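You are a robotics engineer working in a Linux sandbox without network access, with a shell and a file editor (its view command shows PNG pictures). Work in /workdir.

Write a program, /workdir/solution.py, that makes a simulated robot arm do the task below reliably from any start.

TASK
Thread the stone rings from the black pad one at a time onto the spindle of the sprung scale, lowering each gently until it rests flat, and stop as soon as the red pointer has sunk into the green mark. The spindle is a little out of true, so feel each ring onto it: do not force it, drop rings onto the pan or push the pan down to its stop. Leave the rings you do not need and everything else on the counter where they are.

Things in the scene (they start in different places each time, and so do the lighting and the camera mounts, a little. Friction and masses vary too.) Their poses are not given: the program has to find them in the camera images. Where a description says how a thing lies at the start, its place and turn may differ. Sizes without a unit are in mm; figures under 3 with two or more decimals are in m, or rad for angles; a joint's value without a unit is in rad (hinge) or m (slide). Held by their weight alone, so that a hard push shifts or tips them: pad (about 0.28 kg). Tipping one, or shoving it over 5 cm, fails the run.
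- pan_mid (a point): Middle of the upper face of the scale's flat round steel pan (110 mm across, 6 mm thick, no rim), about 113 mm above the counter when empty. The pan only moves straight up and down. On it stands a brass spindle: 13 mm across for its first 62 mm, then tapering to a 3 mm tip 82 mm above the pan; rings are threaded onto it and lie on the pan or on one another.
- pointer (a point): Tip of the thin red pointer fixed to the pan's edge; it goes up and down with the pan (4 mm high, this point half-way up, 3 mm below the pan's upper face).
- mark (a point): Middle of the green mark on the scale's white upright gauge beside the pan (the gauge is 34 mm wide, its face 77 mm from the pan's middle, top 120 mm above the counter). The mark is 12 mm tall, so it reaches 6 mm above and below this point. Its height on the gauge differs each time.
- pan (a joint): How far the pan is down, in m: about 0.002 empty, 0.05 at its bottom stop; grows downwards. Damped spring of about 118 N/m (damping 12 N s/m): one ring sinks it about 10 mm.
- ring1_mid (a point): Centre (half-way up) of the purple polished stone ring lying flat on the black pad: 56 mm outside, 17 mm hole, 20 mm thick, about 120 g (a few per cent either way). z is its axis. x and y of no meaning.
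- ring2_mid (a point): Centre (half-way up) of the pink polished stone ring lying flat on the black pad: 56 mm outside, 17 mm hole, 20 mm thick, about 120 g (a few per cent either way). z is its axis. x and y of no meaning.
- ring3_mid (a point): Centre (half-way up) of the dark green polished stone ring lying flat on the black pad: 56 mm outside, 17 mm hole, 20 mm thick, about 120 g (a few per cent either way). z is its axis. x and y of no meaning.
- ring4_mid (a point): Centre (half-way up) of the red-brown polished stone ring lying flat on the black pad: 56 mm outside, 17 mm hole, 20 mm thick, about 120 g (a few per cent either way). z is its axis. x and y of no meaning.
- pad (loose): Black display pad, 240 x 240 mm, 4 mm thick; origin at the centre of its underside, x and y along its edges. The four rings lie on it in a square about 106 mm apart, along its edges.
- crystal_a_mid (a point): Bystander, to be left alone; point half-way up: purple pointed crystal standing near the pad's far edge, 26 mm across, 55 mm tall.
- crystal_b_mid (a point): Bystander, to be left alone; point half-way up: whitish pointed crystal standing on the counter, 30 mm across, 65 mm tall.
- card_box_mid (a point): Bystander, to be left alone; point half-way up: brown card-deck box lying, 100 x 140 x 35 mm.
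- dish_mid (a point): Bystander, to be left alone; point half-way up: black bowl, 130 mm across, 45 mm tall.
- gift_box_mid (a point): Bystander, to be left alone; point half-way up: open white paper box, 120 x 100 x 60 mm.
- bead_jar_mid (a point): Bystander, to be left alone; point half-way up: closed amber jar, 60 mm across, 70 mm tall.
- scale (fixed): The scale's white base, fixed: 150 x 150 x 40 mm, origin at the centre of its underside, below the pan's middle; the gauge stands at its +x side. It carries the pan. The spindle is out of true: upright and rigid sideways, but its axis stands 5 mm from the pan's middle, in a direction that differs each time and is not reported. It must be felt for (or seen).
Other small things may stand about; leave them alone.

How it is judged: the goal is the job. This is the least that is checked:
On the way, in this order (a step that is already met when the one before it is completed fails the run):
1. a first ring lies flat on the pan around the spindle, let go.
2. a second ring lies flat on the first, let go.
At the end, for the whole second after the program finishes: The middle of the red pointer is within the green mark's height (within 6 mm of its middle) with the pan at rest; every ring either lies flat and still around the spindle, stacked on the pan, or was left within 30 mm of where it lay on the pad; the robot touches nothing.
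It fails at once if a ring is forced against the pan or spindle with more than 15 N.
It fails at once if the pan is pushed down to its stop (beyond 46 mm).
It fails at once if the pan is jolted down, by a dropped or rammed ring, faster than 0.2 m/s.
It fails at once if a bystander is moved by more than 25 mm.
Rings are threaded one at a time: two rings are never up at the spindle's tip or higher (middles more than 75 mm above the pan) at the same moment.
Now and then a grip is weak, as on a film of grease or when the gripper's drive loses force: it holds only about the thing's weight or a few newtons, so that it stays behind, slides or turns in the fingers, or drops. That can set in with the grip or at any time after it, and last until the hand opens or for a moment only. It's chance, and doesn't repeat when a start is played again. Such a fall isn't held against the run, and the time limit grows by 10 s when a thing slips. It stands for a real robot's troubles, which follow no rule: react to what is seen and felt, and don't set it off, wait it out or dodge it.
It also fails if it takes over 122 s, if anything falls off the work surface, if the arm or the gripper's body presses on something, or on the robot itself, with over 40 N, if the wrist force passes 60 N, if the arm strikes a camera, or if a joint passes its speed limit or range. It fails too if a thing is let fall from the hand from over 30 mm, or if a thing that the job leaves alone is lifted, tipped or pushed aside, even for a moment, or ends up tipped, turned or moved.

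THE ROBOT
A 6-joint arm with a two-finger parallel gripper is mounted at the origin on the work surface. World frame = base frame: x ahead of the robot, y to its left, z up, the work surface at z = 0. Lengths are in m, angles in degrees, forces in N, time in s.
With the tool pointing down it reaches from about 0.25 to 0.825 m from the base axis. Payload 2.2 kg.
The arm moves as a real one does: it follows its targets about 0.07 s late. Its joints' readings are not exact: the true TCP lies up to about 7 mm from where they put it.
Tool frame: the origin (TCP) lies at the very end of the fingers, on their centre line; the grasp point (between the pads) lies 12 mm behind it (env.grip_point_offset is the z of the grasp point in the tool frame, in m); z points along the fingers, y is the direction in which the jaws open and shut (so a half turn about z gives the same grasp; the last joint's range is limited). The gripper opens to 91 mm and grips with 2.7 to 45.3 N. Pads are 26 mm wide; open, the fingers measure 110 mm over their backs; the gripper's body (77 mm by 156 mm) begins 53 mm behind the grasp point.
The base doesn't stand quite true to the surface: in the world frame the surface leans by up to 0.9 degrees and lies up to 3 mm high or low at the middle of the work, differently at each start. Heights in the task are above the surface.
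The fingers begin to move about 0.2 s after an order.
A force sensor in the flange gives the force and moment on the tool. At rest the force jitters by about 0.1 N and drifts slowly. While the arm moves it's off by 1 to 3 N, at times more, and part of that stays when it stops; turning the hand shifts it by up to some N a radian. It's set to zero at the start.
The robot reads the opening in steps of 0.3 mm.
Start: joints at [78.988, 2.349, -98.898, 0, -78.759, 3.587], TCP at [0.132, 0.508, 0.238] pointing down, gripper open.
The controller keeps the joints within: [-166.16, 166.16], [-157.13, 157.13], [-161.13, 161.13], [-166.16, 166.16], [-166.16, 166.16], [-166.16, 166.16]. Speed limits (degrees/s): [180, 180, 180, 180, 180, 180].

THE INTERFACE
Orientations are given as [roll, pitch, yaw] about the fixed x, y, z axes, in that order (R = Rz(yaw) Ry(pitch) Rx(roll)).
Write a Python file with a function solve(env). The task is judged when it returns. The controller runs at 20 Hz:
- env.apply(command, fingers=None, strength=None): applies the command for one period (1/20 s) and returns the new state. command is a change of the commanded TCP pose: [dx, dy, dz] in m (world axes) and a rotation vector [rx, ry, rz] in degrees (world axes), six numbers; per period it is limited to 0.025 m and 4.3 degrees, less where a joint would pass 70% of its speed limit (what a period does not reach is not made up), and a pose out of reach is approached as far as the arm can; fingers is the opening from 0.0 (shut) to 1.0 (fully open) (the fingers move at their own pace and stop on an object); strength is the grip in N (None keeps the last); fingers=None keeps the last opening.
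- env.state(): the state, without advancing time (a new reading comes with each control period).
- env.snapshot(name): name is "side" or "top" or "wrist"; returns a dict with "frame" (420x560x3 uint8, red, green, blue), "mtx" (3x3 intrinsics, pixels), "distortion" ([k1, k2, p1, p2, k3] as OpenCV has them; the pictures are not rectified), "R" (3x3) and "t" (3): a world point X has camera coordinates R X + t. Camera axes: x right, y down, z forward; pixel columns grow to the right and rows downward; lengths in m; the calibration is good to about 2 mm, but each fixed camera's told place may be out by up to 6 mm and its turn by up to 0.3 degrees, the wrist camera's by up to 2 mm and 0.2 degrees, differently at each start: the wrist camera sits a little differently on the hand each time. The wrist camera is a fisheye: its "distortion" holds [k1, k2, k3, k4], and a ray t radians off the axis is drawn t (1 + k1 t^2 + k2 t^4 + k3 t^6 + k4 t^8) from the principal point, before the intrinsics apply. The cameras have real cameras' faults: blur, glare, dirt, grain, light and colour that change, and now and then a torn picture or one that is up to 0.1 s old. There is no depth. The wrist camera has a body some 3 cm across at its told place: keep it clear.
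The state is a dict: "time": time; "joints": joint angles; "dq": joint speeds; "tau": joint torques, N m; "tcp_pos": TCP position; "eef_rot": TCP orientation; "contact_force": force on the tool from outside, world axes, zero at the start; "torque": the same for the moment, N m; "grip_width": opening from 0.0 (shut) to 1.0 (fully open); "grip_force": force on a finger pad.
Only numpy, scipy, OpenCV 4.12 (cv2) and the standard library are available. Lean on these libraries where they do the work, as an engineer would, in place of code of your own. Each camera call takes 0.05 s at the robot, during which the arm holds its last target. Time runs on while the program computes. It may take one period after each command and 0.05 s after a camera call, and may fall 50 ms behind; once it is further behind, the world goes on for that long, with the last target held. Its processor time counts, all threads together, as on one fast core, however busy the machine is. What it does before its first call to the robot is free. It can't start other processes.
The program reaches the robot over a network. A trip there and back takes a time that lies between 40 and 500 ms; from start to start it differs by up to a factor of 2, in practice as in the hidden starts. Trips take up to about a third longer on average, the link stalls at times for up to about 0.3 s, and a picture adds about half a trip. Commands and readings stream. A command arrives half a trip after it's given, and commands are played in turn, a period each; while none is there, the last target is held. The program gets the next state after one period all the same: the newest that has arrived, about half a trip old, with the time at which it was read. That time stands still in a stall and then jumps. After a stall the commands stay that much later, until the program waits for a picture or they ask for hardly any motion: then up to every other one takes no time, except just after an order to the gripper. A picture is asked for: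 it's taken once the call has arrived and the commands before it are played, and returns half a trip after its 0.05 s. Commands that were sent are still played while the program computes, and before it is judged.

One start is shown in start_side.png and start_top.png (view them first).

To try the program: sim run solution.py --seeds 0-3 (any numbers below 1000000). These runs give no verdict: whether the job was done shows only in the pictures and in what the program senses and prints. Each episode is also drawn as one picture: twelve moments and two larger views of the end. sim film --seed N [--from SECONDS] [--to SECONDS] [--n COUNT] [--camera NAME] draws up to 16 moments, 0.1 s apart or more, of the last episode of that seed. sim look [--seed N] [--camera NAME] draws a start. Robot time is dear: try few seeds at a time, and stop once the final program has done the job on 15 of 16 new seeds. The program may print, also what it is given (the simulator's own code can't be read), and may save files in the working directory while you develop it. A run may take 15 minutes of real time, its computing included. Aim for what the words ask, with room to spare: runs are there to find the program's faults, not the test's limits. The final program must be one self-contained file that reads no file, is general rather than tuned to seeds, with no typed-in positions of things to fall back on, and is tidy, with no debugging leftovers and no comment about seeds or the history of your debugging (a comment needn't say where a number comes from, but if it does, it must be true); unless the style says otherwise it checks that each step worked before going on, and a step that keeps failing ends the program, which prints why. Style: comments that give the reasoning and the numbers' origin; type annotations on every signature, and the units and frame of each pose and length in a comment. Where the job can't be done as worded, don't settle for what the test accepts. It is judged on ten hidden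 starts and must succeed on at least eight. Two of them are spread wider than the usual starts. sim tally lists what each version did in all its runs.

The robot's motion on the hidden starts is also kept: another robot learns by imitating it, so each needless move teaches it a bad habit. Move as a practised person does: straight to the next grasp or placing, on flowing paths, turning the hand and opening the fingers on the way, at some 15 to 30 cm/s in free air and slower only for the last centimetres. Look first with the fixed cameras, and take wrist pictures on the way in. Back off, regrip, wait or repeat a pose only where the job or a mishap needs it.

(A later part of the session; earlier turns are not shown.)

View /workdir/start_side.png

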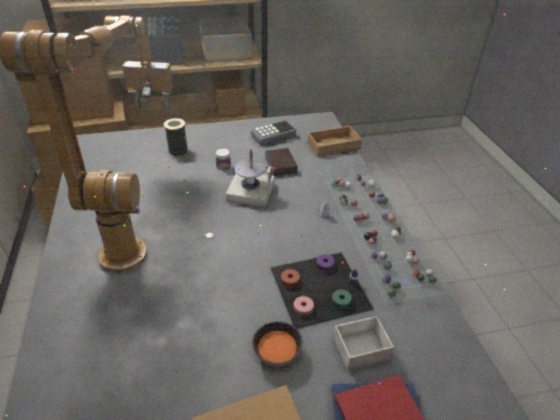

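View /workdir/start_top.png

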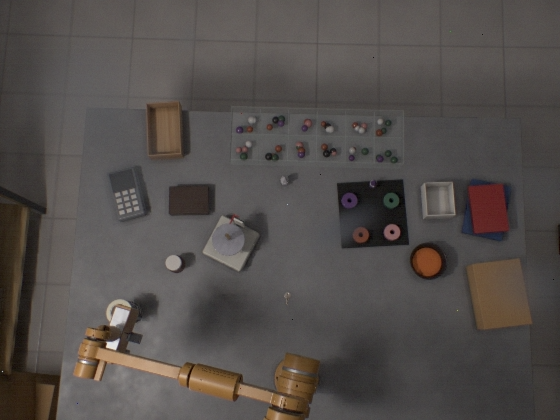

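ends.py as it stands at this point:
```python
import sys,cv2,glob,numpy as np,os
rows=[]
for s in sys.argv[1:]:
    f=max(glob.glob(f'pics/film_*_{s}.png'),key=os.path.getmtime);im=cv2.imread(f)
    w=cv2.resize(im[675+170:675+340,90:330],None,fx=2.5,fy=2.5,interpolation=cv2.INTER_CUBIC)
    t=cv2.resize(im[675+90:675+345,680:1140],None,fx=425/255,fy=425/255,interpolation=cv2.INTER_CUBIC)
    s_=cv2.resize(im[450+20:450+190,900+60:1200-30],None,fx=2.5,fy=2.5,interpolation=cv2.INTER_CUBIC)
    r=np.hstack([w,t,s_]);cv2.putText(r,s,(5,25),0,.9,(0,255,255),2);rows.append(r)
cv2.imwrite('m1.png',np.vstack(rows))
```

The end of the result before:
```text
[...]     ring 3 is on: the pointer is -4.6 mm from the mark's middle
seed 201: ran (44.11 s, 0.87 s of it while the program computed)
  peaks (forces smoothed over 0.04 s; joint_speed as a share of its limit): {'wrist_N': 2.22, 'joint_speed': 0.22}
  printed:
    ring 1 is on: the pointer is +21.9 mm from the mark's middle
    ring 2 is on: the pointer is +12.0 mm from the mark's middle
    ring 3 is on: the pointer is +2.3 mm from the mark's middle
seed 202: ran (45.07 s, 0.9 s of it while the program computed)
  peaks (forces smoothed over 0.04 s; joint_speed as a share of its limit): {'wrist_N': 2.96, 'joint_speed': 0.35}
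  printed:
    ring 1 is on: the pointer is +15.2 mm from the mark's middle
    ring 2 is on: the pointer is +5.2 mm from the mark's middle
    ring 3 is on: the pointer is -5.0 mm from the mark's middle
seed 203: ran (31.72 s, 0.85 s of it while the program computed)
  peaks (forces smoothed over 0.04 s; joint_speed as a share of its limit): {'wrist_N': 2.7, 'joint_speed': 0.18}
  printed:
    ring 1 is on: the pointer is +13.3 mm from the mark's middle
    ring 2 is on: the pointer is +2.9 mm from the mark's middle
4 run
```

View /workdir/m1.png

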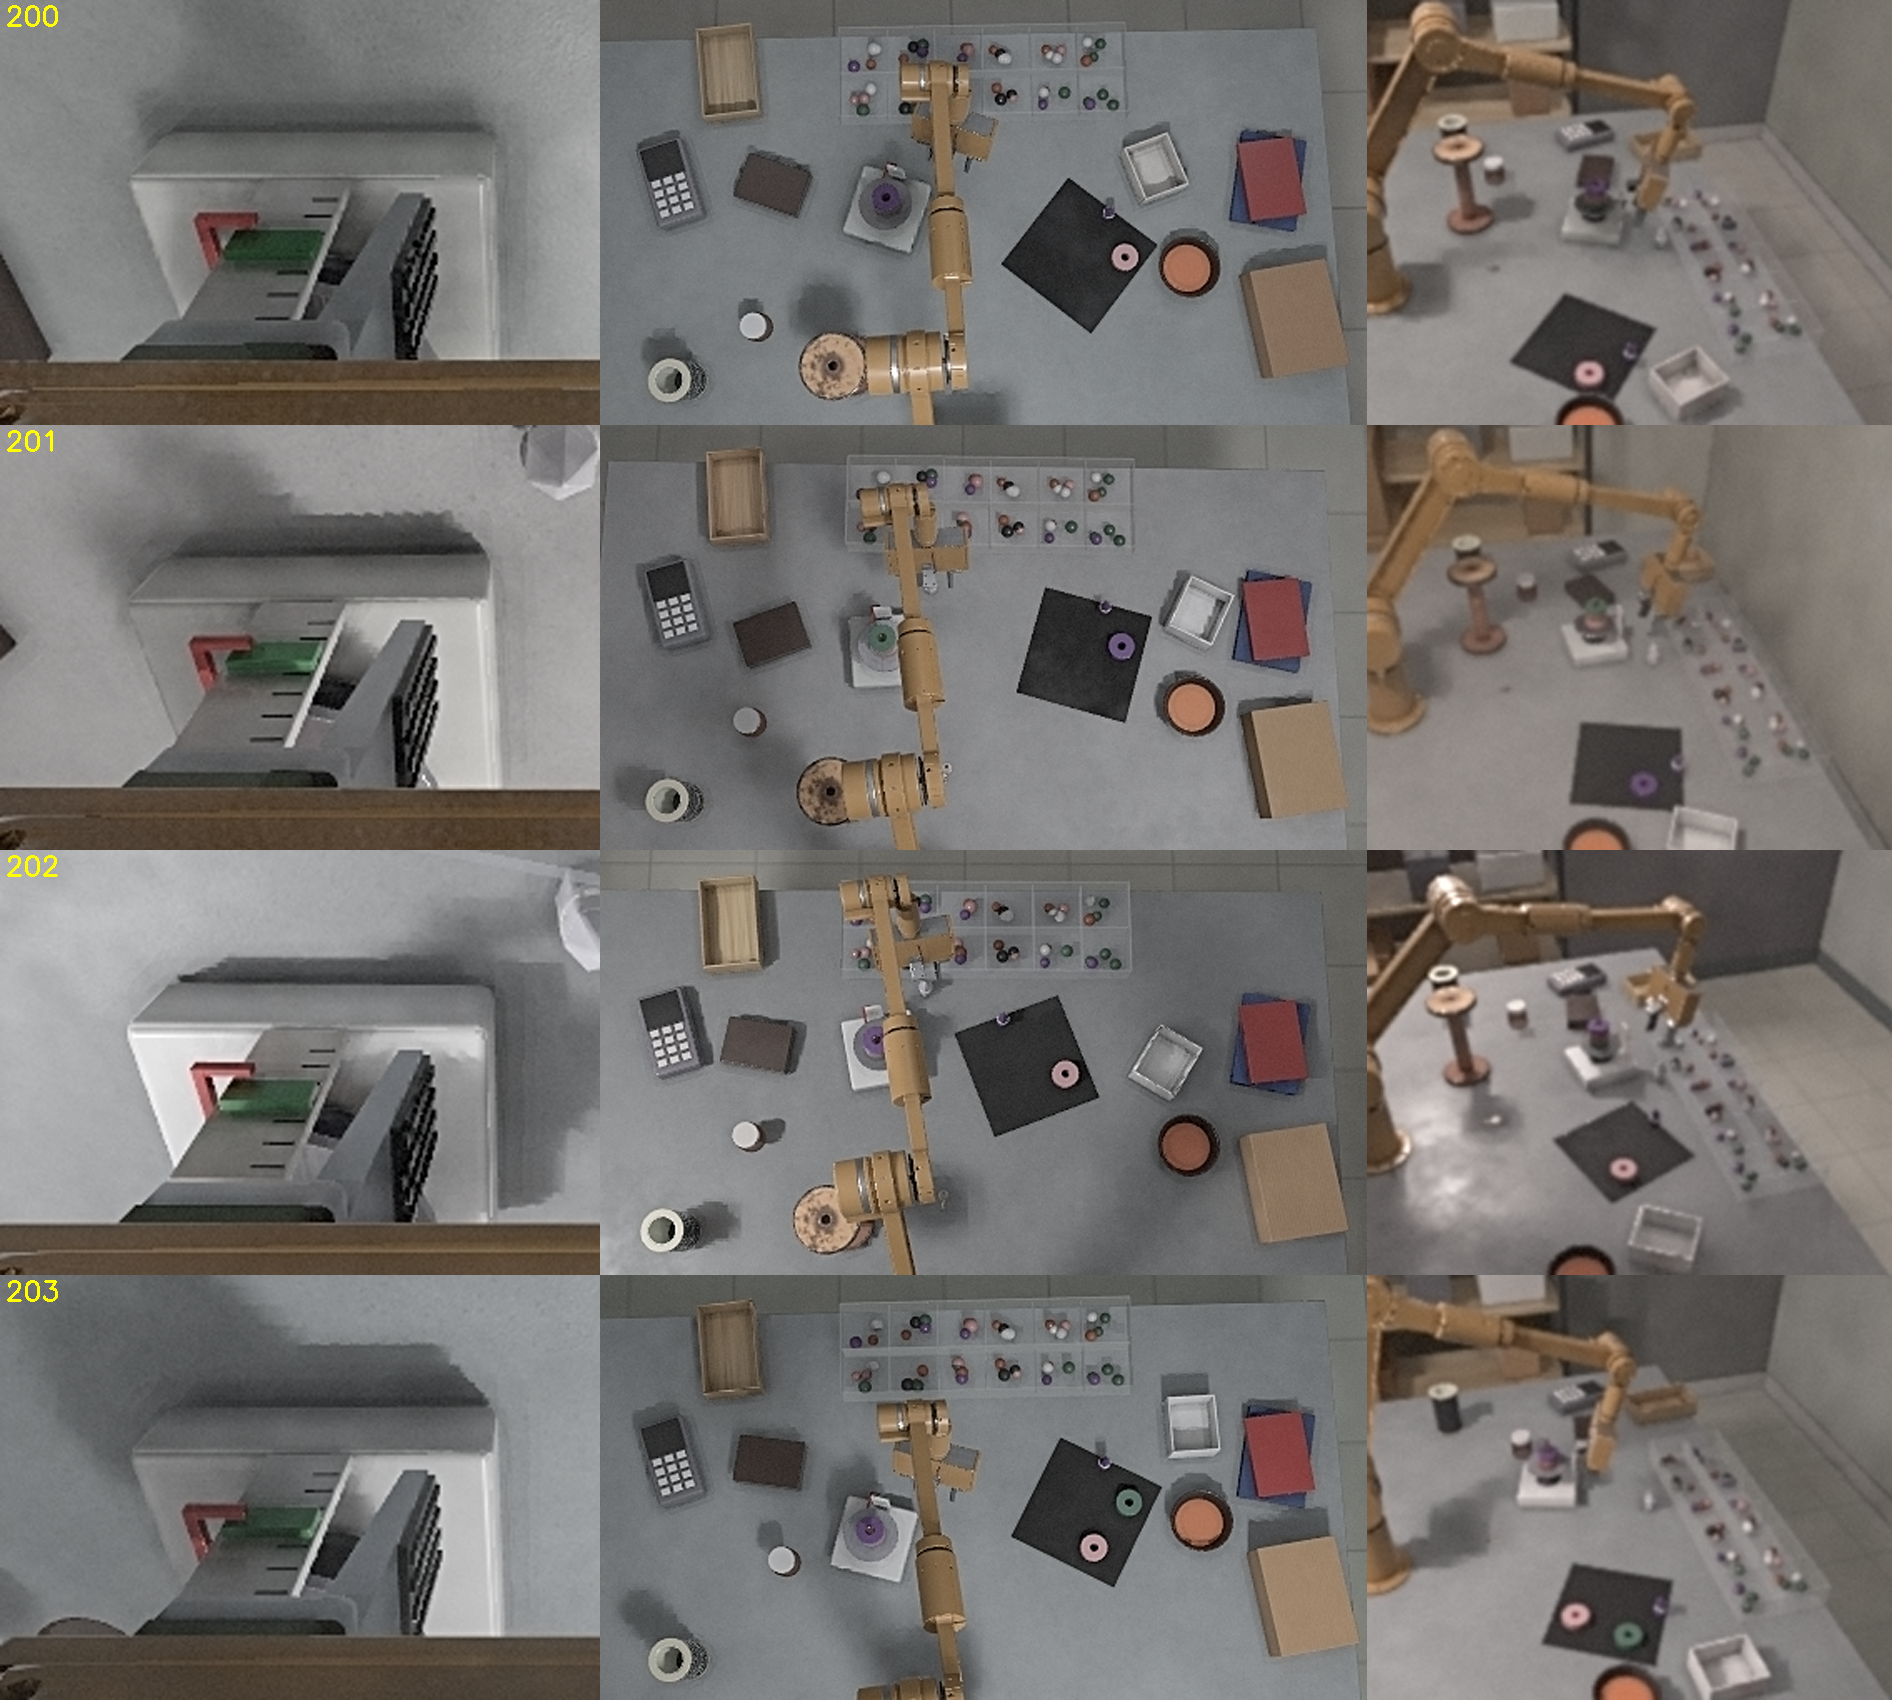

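```bash
cd /workdir && sim run solution.py --seeds 204-207 | grep -v drawn; python ends.py 204 205 206 207
```

View /workdir/m1.png

```text
seed 204: ran (45.8 s, 0.91 s of it while the program computed)
  peaks (forces smoothed over 0.04 s; joint_speed as a share of its limit): {'wrist_N': 2.24, 'joint_speed': 0.28}
  printed:
    ring 1 is on: the pointer is +22.2 mm from the mark's middle
    ring 2 is on: the pointer is +12.6 mm from the mark's middle
    ring 3 is on: the pointer is +2.9 mm from the mark's middle
seed 205: ran (45.93 s, 0.86 s of it while the program computed)
  peaks (forces smoothed over 0.04 s; joint_speed as a share of its limit): {'wrist_N': 3.1, 'joint_speed': 0.26}
  printed:
    ring 1 is on: the pointer is +16.8 mm from the mark's middle
    ring 2 is on: the pointer is +6.8 mm from the mark's middle
    ring 3 is on: the pointer is -3.0 mm from the mark's middle
seed 206: ran (32.55 s, 0.9 s of it while the program computed)
  peaks (forces smoothed over 0.04 s; joint_speed as a share of its limit): {'wrist_N': 2.66, 'joint_speed': 0.29}
  printed:
    ring 1 is on: the pointer is +10.6 mm from the mark's middle
    ring 2 is on: the pointer is +0.7 mm from the mark's middle
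seed 207: ran (31.4 s, 0.93 s of it while the program computed)
  peaks (forces smoothed over 0.04 s; joint_speed as a share of its limit): {'wrist_N': 2.04, 'joint_speed': 0.21}
  printed:
    ring 1 is on: the pointer is +9.3 mm from the mark's middle
    ring 2 is on: the pointer is -0.5 mm from the mark's middle
4 run
```

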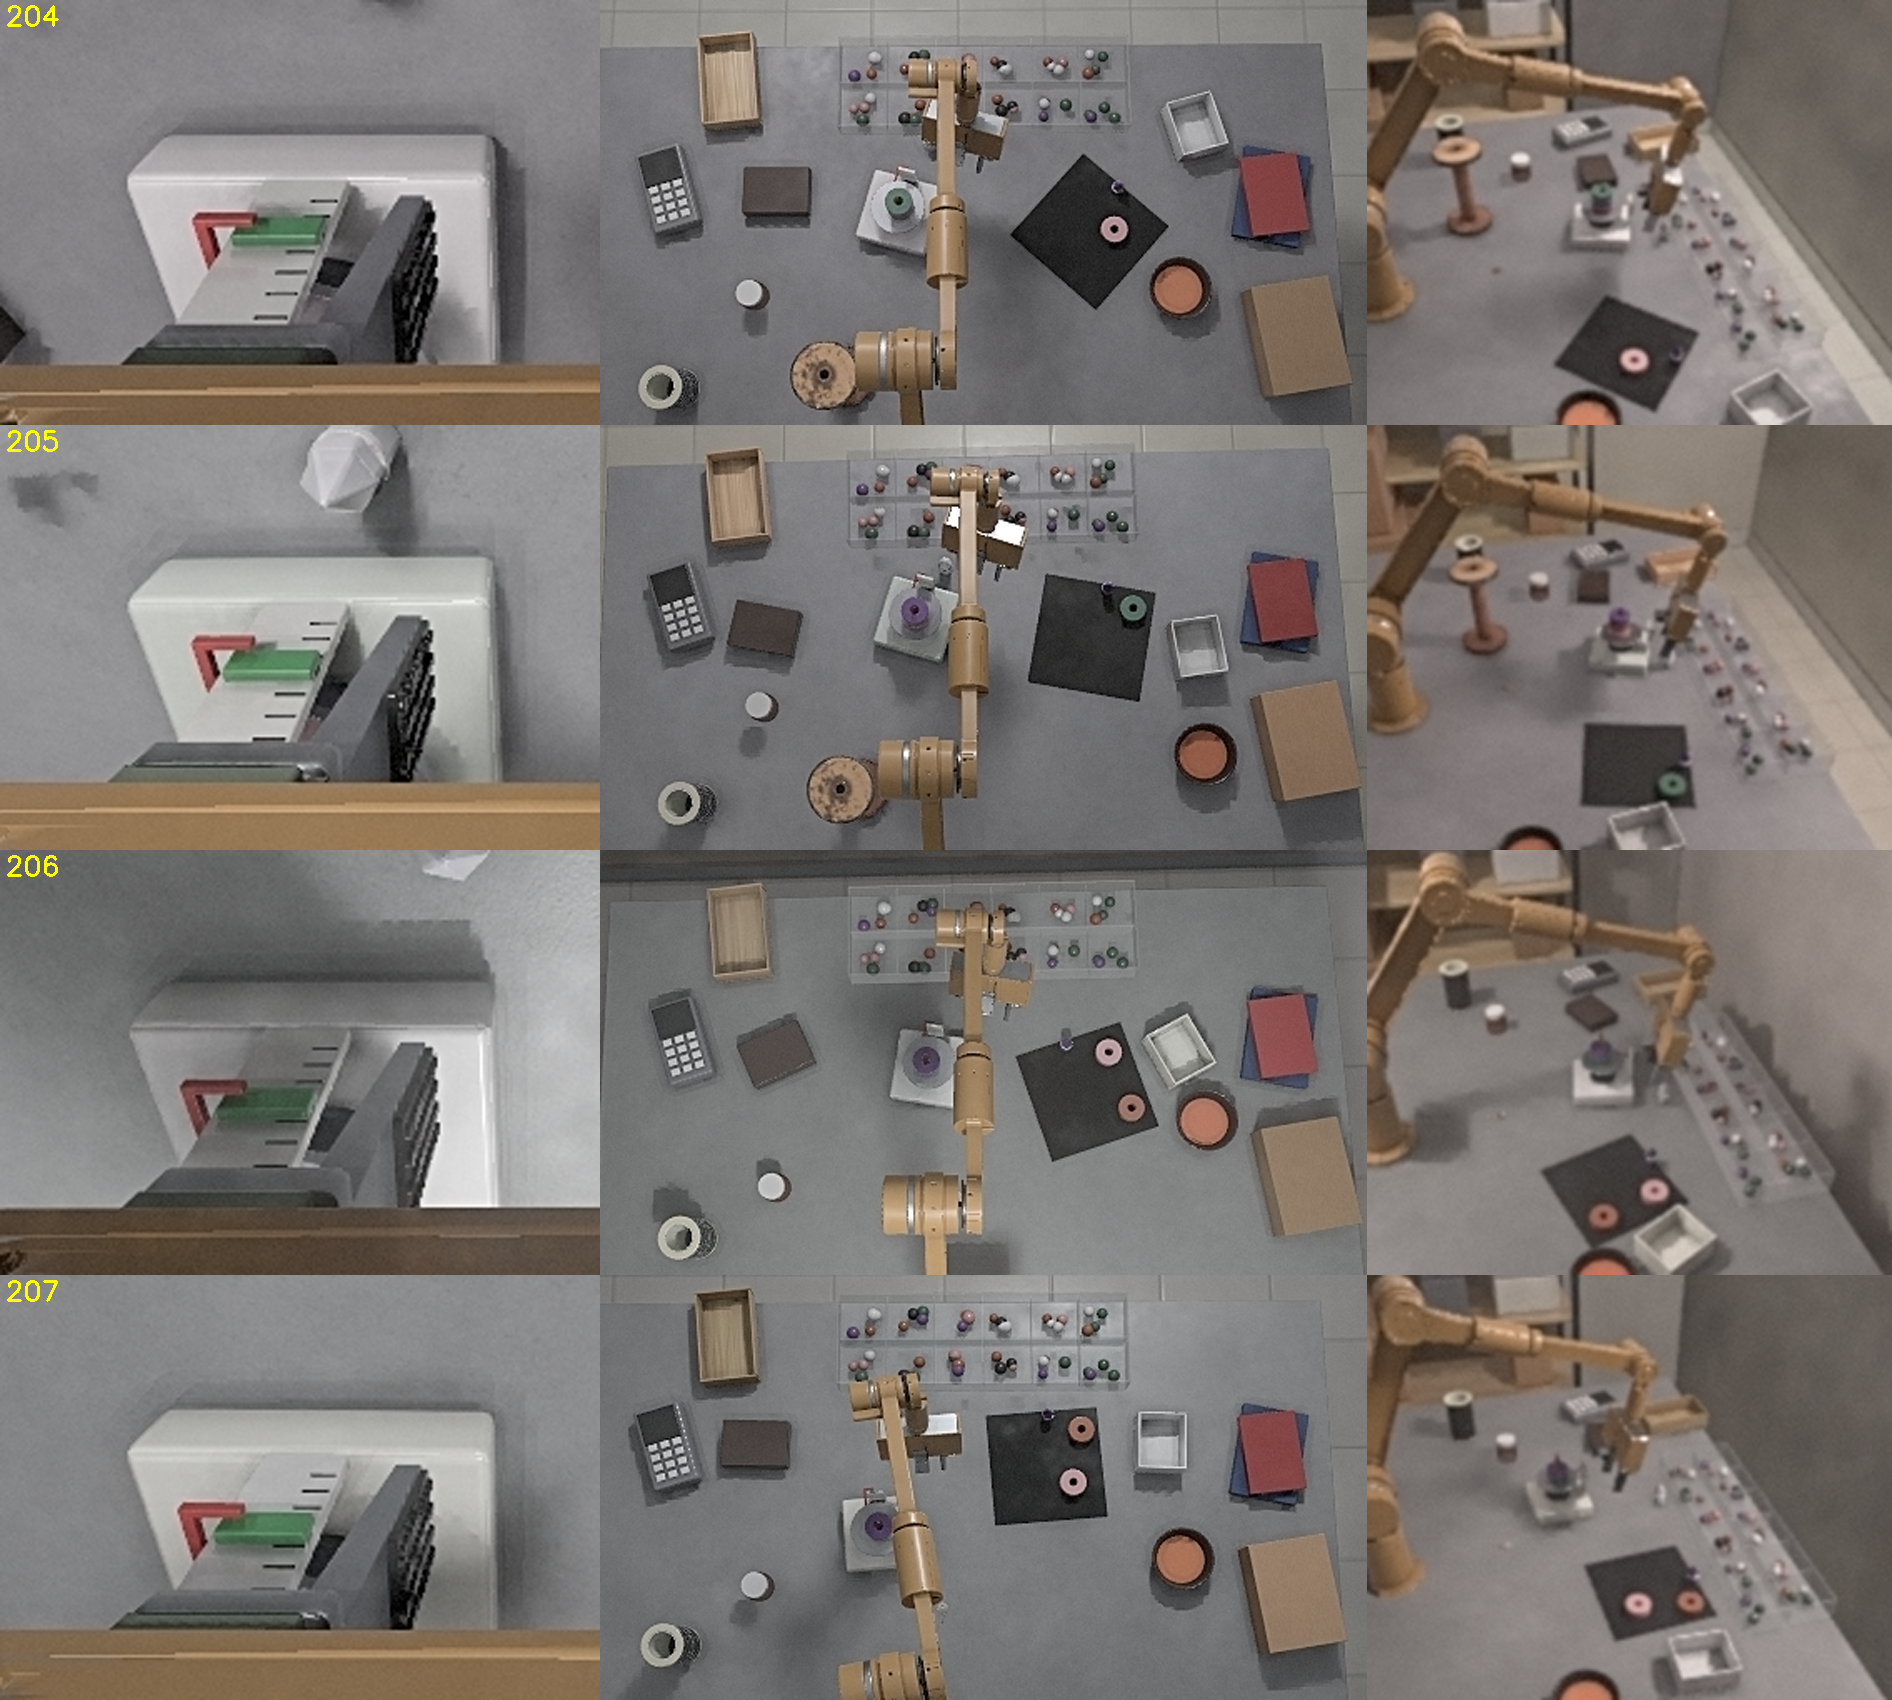

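```bash
cd /workdir && sim run solution.py --seeds 208-211 | grep -v drawn; python ends.py 208 209 210 211
```

View /workdir/m1.png

```text
seed 208: ran (32.02 s, 0.82 s of it while the program computed)
  peaks (forces smoothed over 0.04 s; joint_speed as a share of its limit): {'wrist_N': 2.48, 'joint_speed': 0.25}
  printed:
    ring 1 is on: the pointer is +10.4 mm from the mark's middle
    ring 2 is on: the pointer is +0.9 mm from the mark's middle
seed 209: ran (33.89 s, 0.82 s of it while the program computed)
  peaks (forces smoothed over 0.04 s; joint_speed as a share of its limit): {'wrist_N': 2.19, 'joint_speed': 0.24}
  printed:
    ring 1 is on: the pointer is +11.8 mm from the mark's middle
    ring 2 is on: the pointer is +1.7 mm from the mark's middle
seed 210: ran (44.41 s, 0.84 s of it while the program computed)
  peaks (forces smoothed over 0.04 s; joint_speed as a share of its limit): {'wrist_N': 2.56, 'joint_speed': 0.27}
  printed:
    ring 1 is on: the pointer is +17.8 mm from the mark's middle
    ring 2 is on: the pointer is +7.7 mm from the mark's middle
    ring 3 is on: the pointer is -2.6 mm from the mark's middle
seed 211: ran (30.87 s, 0.86 s of it while the program computed)
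  peaks (forces smoothed over 0.04 s; joint_speed as a share of its limit): {'wrist_N': 2.06, 'joint_speed': 0.33}
  printed:
    ring 1 is on: the pointer is +9.4 mm from the mark's middle
    ring 2 is on: the pointer is -0.0 mm from the mark's middle
4 run
```

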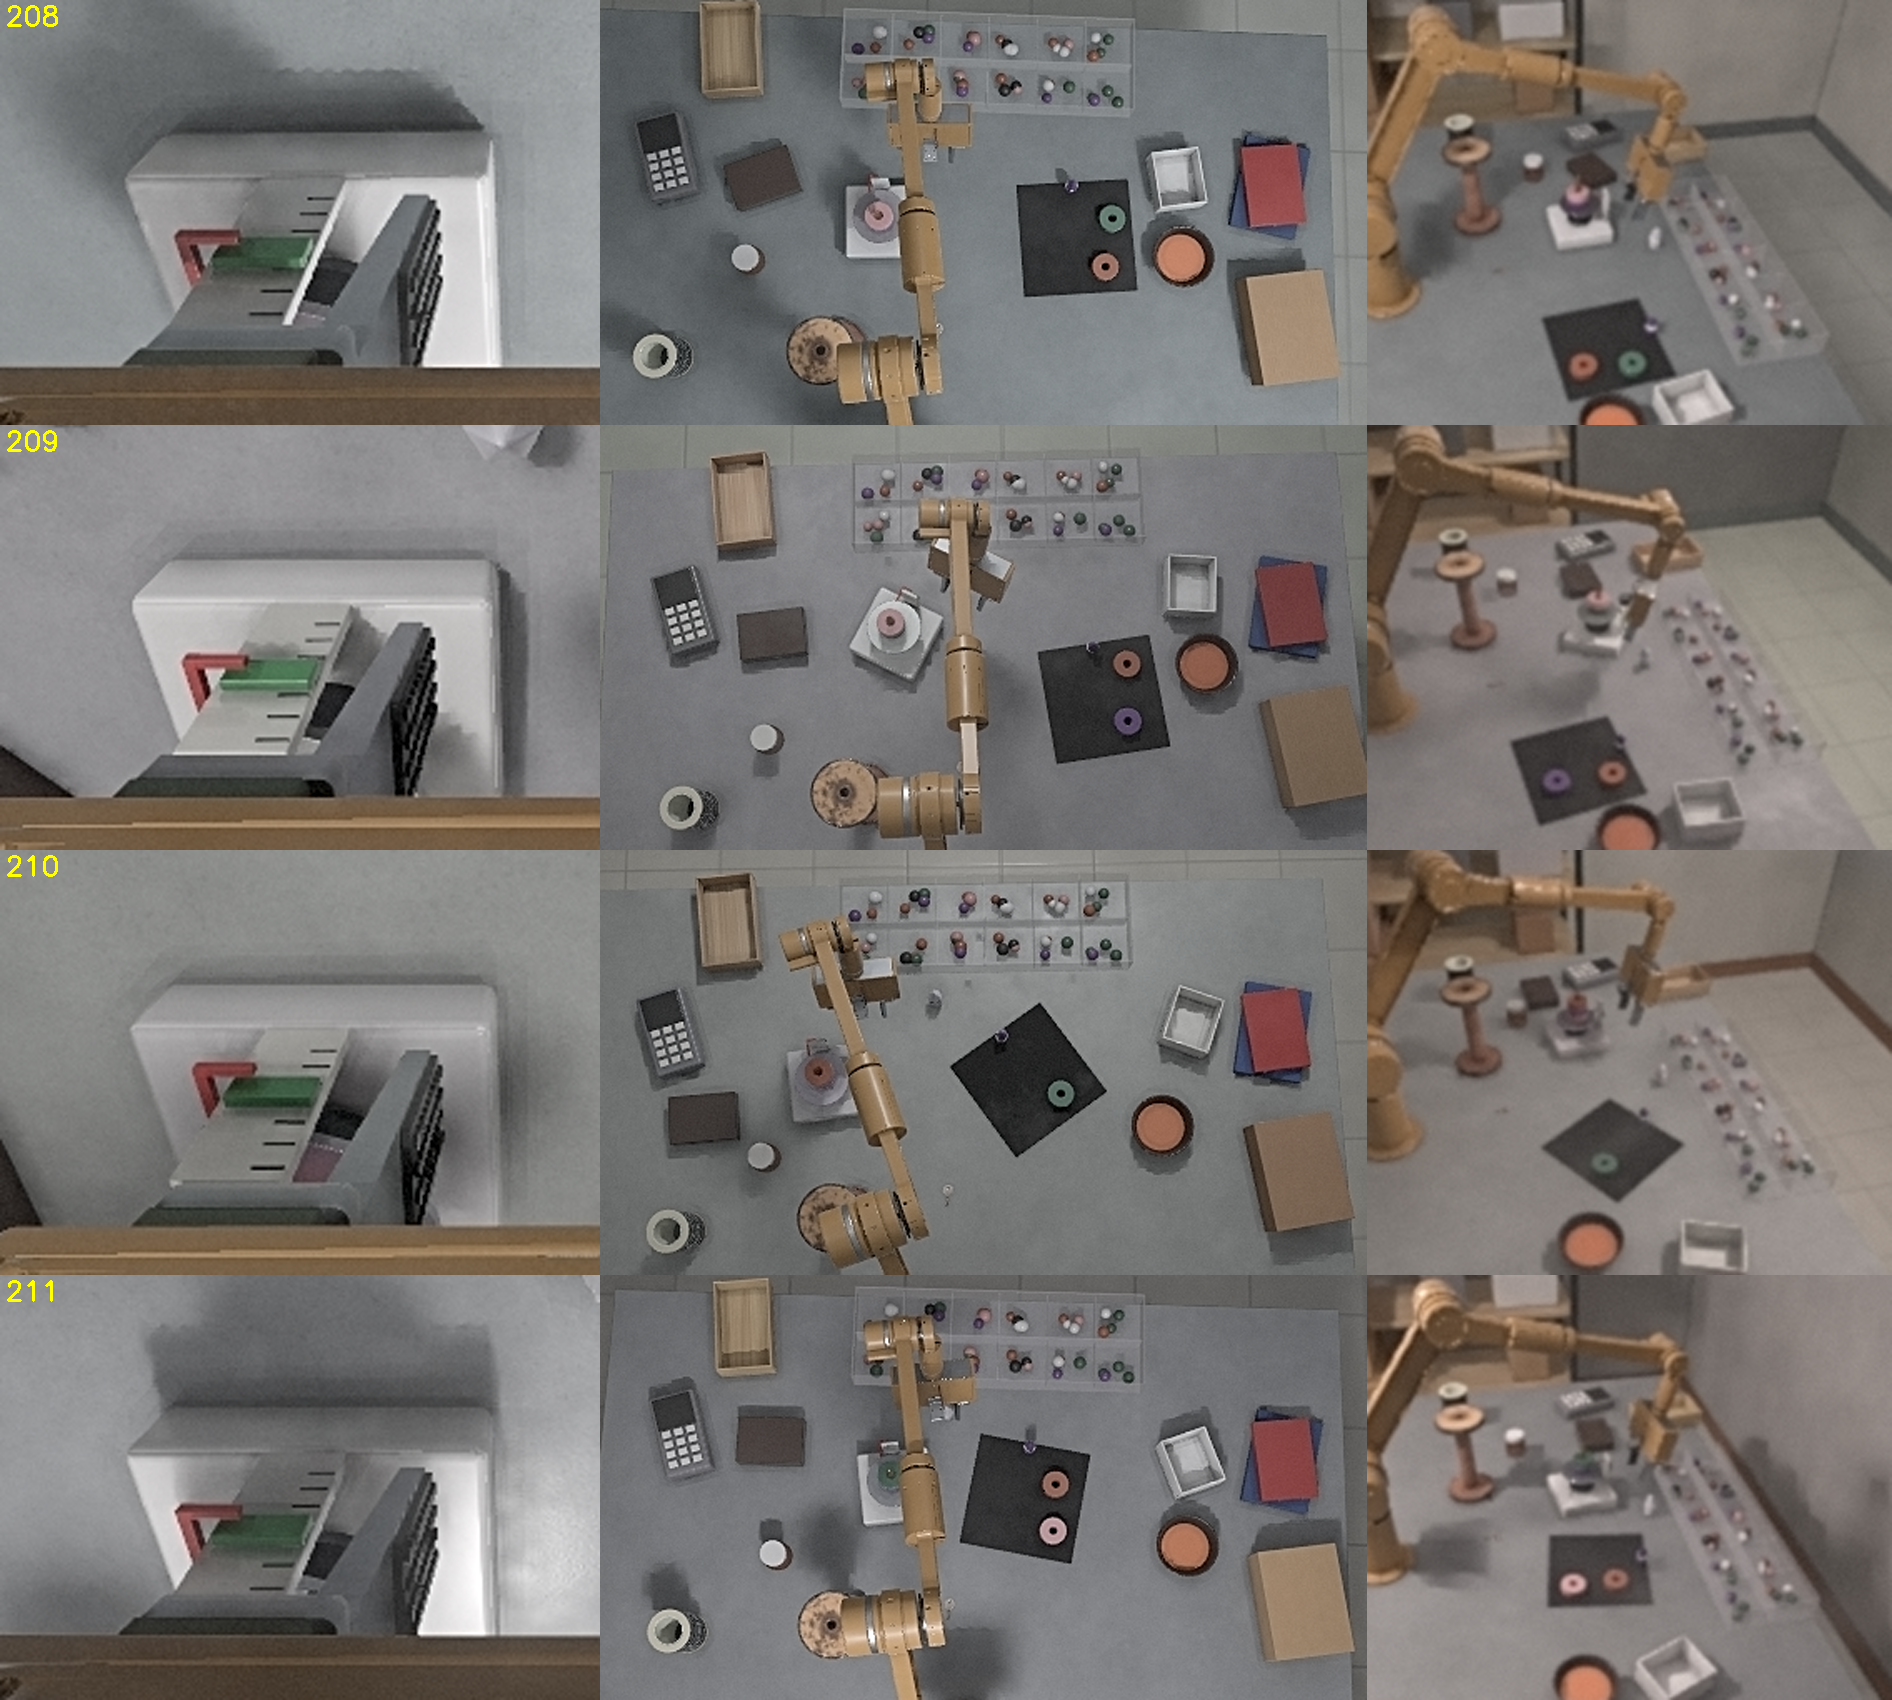

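```bash
cd /workdir && sim run solution.py --seeds 212-215 | grep -v drawn; python ends.py 212 213 214 215; sim tally | tail -6; md5sum solution.py
```

View /workdir/m1.png

```text
seed 212: ran (32.82 s, 0.87 s of it while the program computed)
  peaks (forces smoothed over 0.04 s; joint_speed as a share of its limit): {'wrist_N': 2.04, 'joint_speed': 0.32}
  printed:
    ring 1 is on: the pointer is +8.4 mm from the mark's middle
    ring 2 is on: the pointer is -1.4 mm from the mark's middle
seed 213: ran (33.04 s, 0.88 s of it while the program computed)
  peaks (forces smoothed over 0.04 s; joint_speed as a share of its limit): {'wrist_N': 2.02, 'joint_speed': 0.18}
  printed:
    ring 1 is on: the pointer is +9.6 mm from the mark's middle
    ring 2 is on: the pointer is -0.3 mm from the mark's middle
seed 214: ran (31.44 s, 0.81 s of it while the program computed)
  peaks (forces smoothed over 0.04 s; joint_speed as a share of its limit): {'wrist_N': 2.02, 'joint_speed': 0.24}
  printed:
    ring 1 is on: the pointer is +9.0 mm from the mark's middle
    ring 2 is on: the pointer is -1.0 mm from the mark's middle
seed 215: ran (46.78 s, 0.82 s of it while the program computed)
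  peaks (forces smoothed over 0.04 s; joint_speed as a share of its limit): {'wrist_N': 2.09, 'joint_speed': 0.3}
  printed:
    ring 1 is on: the pointer is +16.5 mm from the mark's middle
    ring 2 is on: the pointer is +6.5 mm from the mark's middle
    ring 3 is on: the pointer is -3.4 mm from the mark's middle
4 run
version 10, dev.py: 2 runs, on seeds 2,7; peak wrist force 60 N, highest fall 150 mm, largest shift of a thing to be left alone 0 mm
version 11, dev.py: 7 runs, on seeds 5,8-13; peak wrist force 3 N, highest fall 0 mm, largest shift of a thing to be left alone 0 mm
version 12, dev.py: 1 runs, on seeds 7; peak wrist force 3 N, highest fall 158 mm, largest shift of a thing to be left alone 0 mm
version 13, solution.py: 8 runs, on seeds 100-107; peak wrist force 3 N, highest fall 0 mm, largest shift of a thing to be left alone 0 mm
version 14, dev.py: 1 runs, on seeds 107; peak wrist force 2 N, highest fall 0 mm, largest shift of a thing to be left alone 0 mm
version 15, solution.py as it stands: 16 runs, on seeds 200-215; peak wrist force 3 N, highest fall 0 mm, largest shift of a thing to be left alone 0 mm
dbf7e1a2453c80c30fbfffd388557a46  solution.py
```

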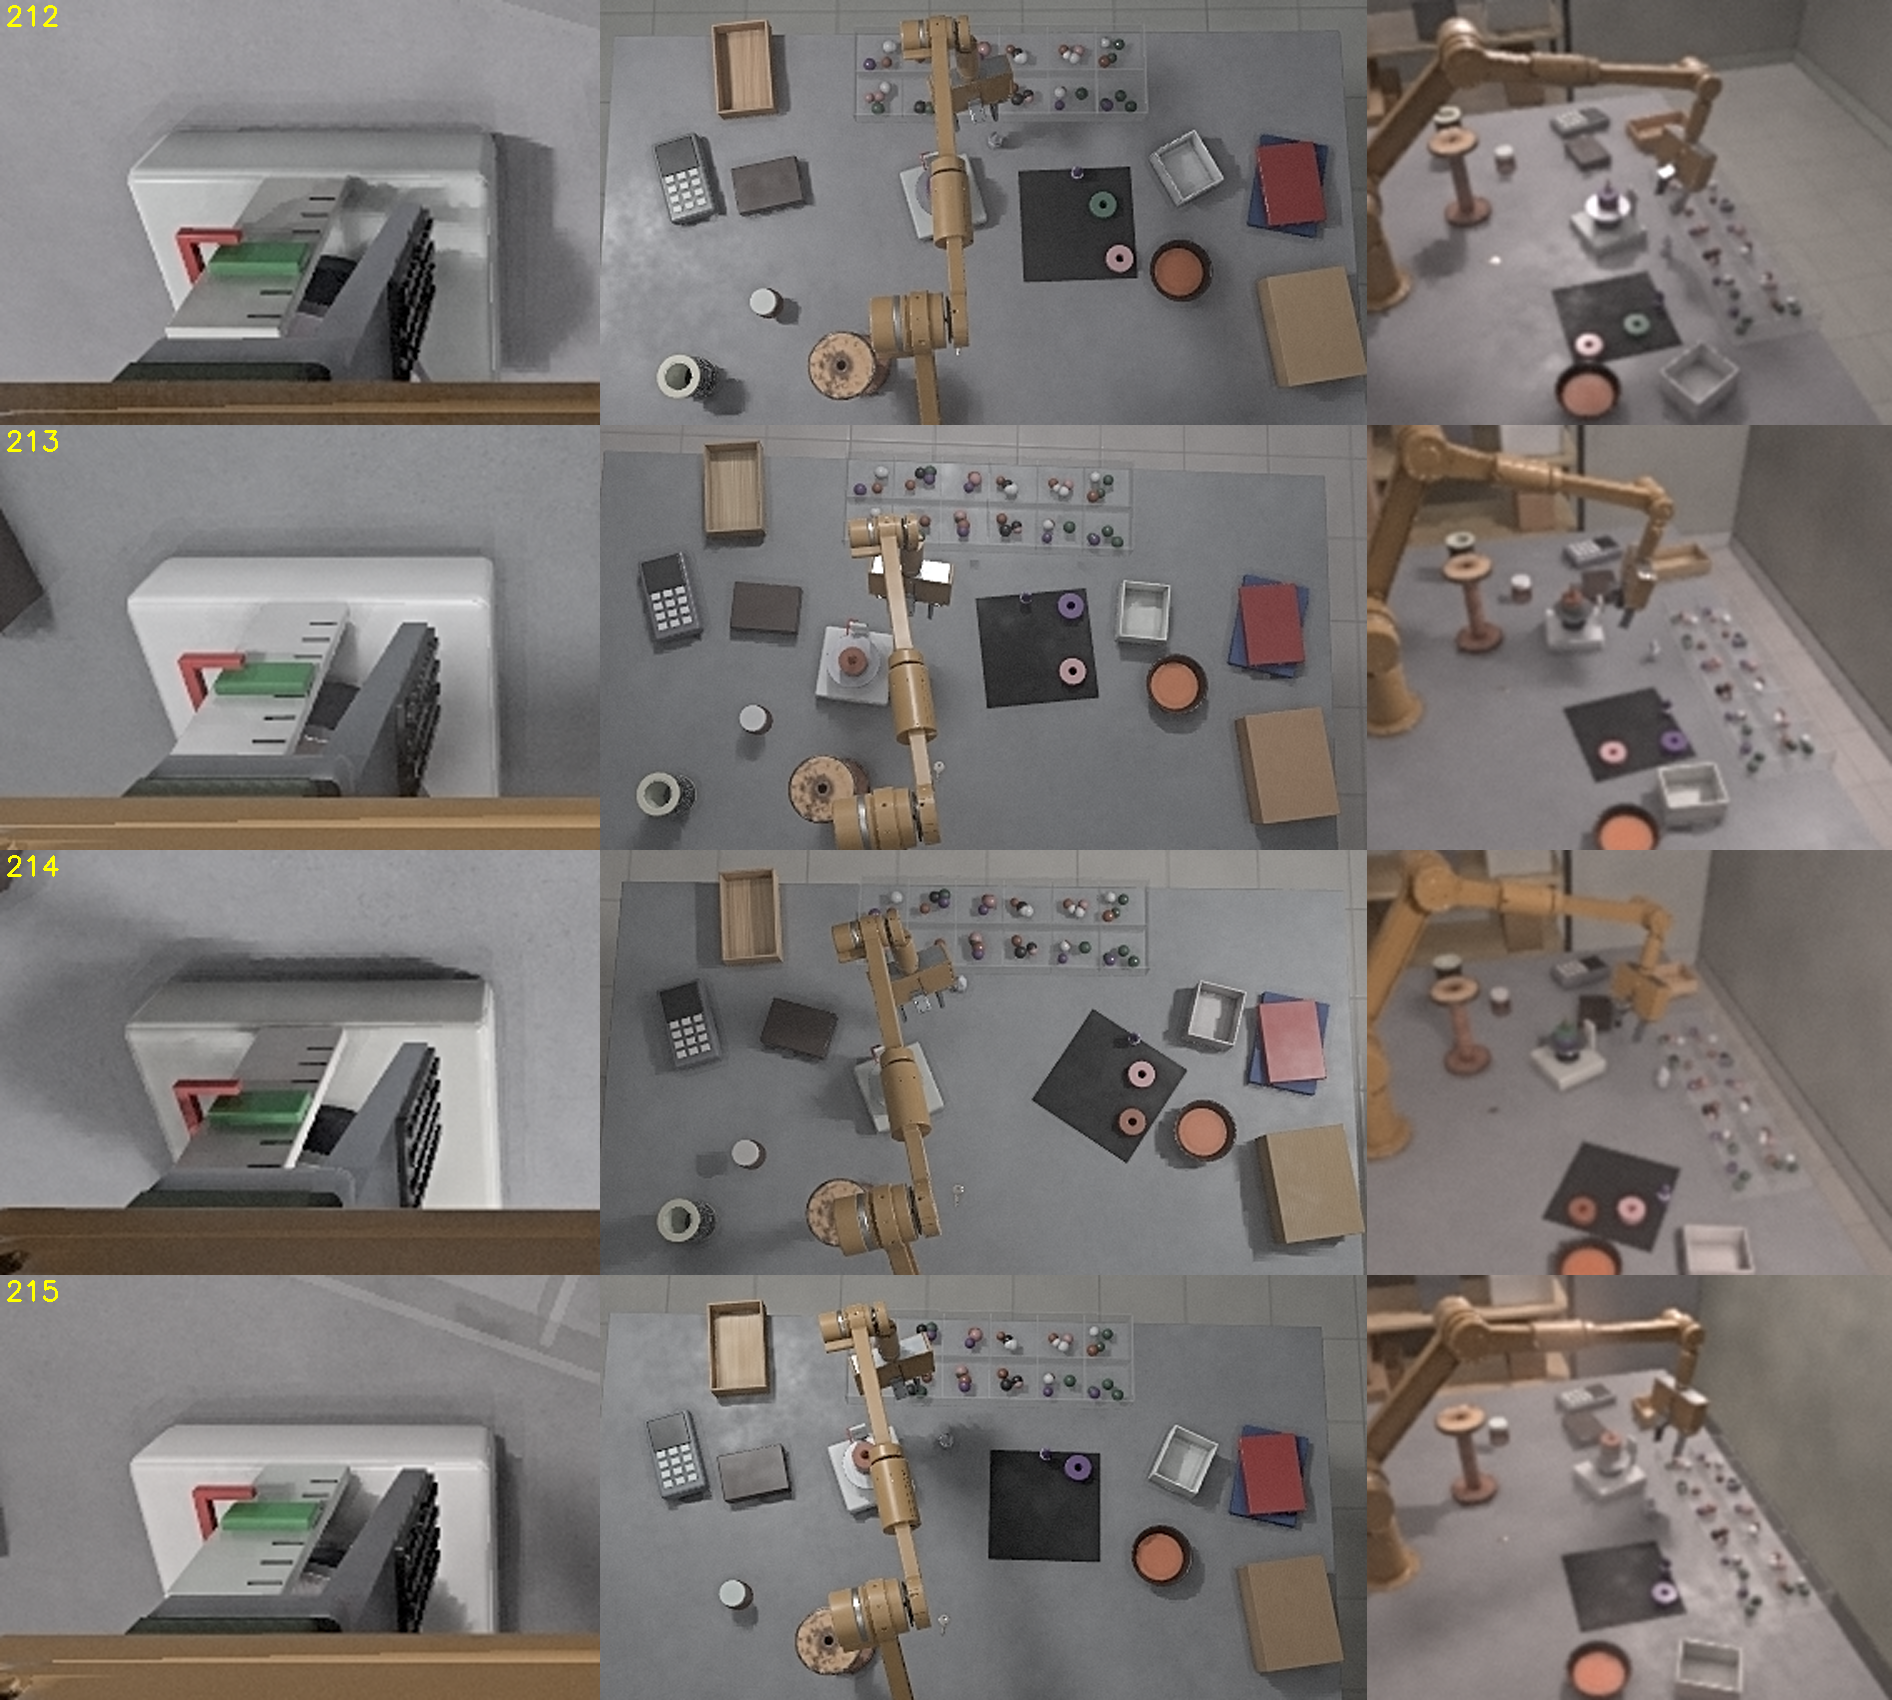

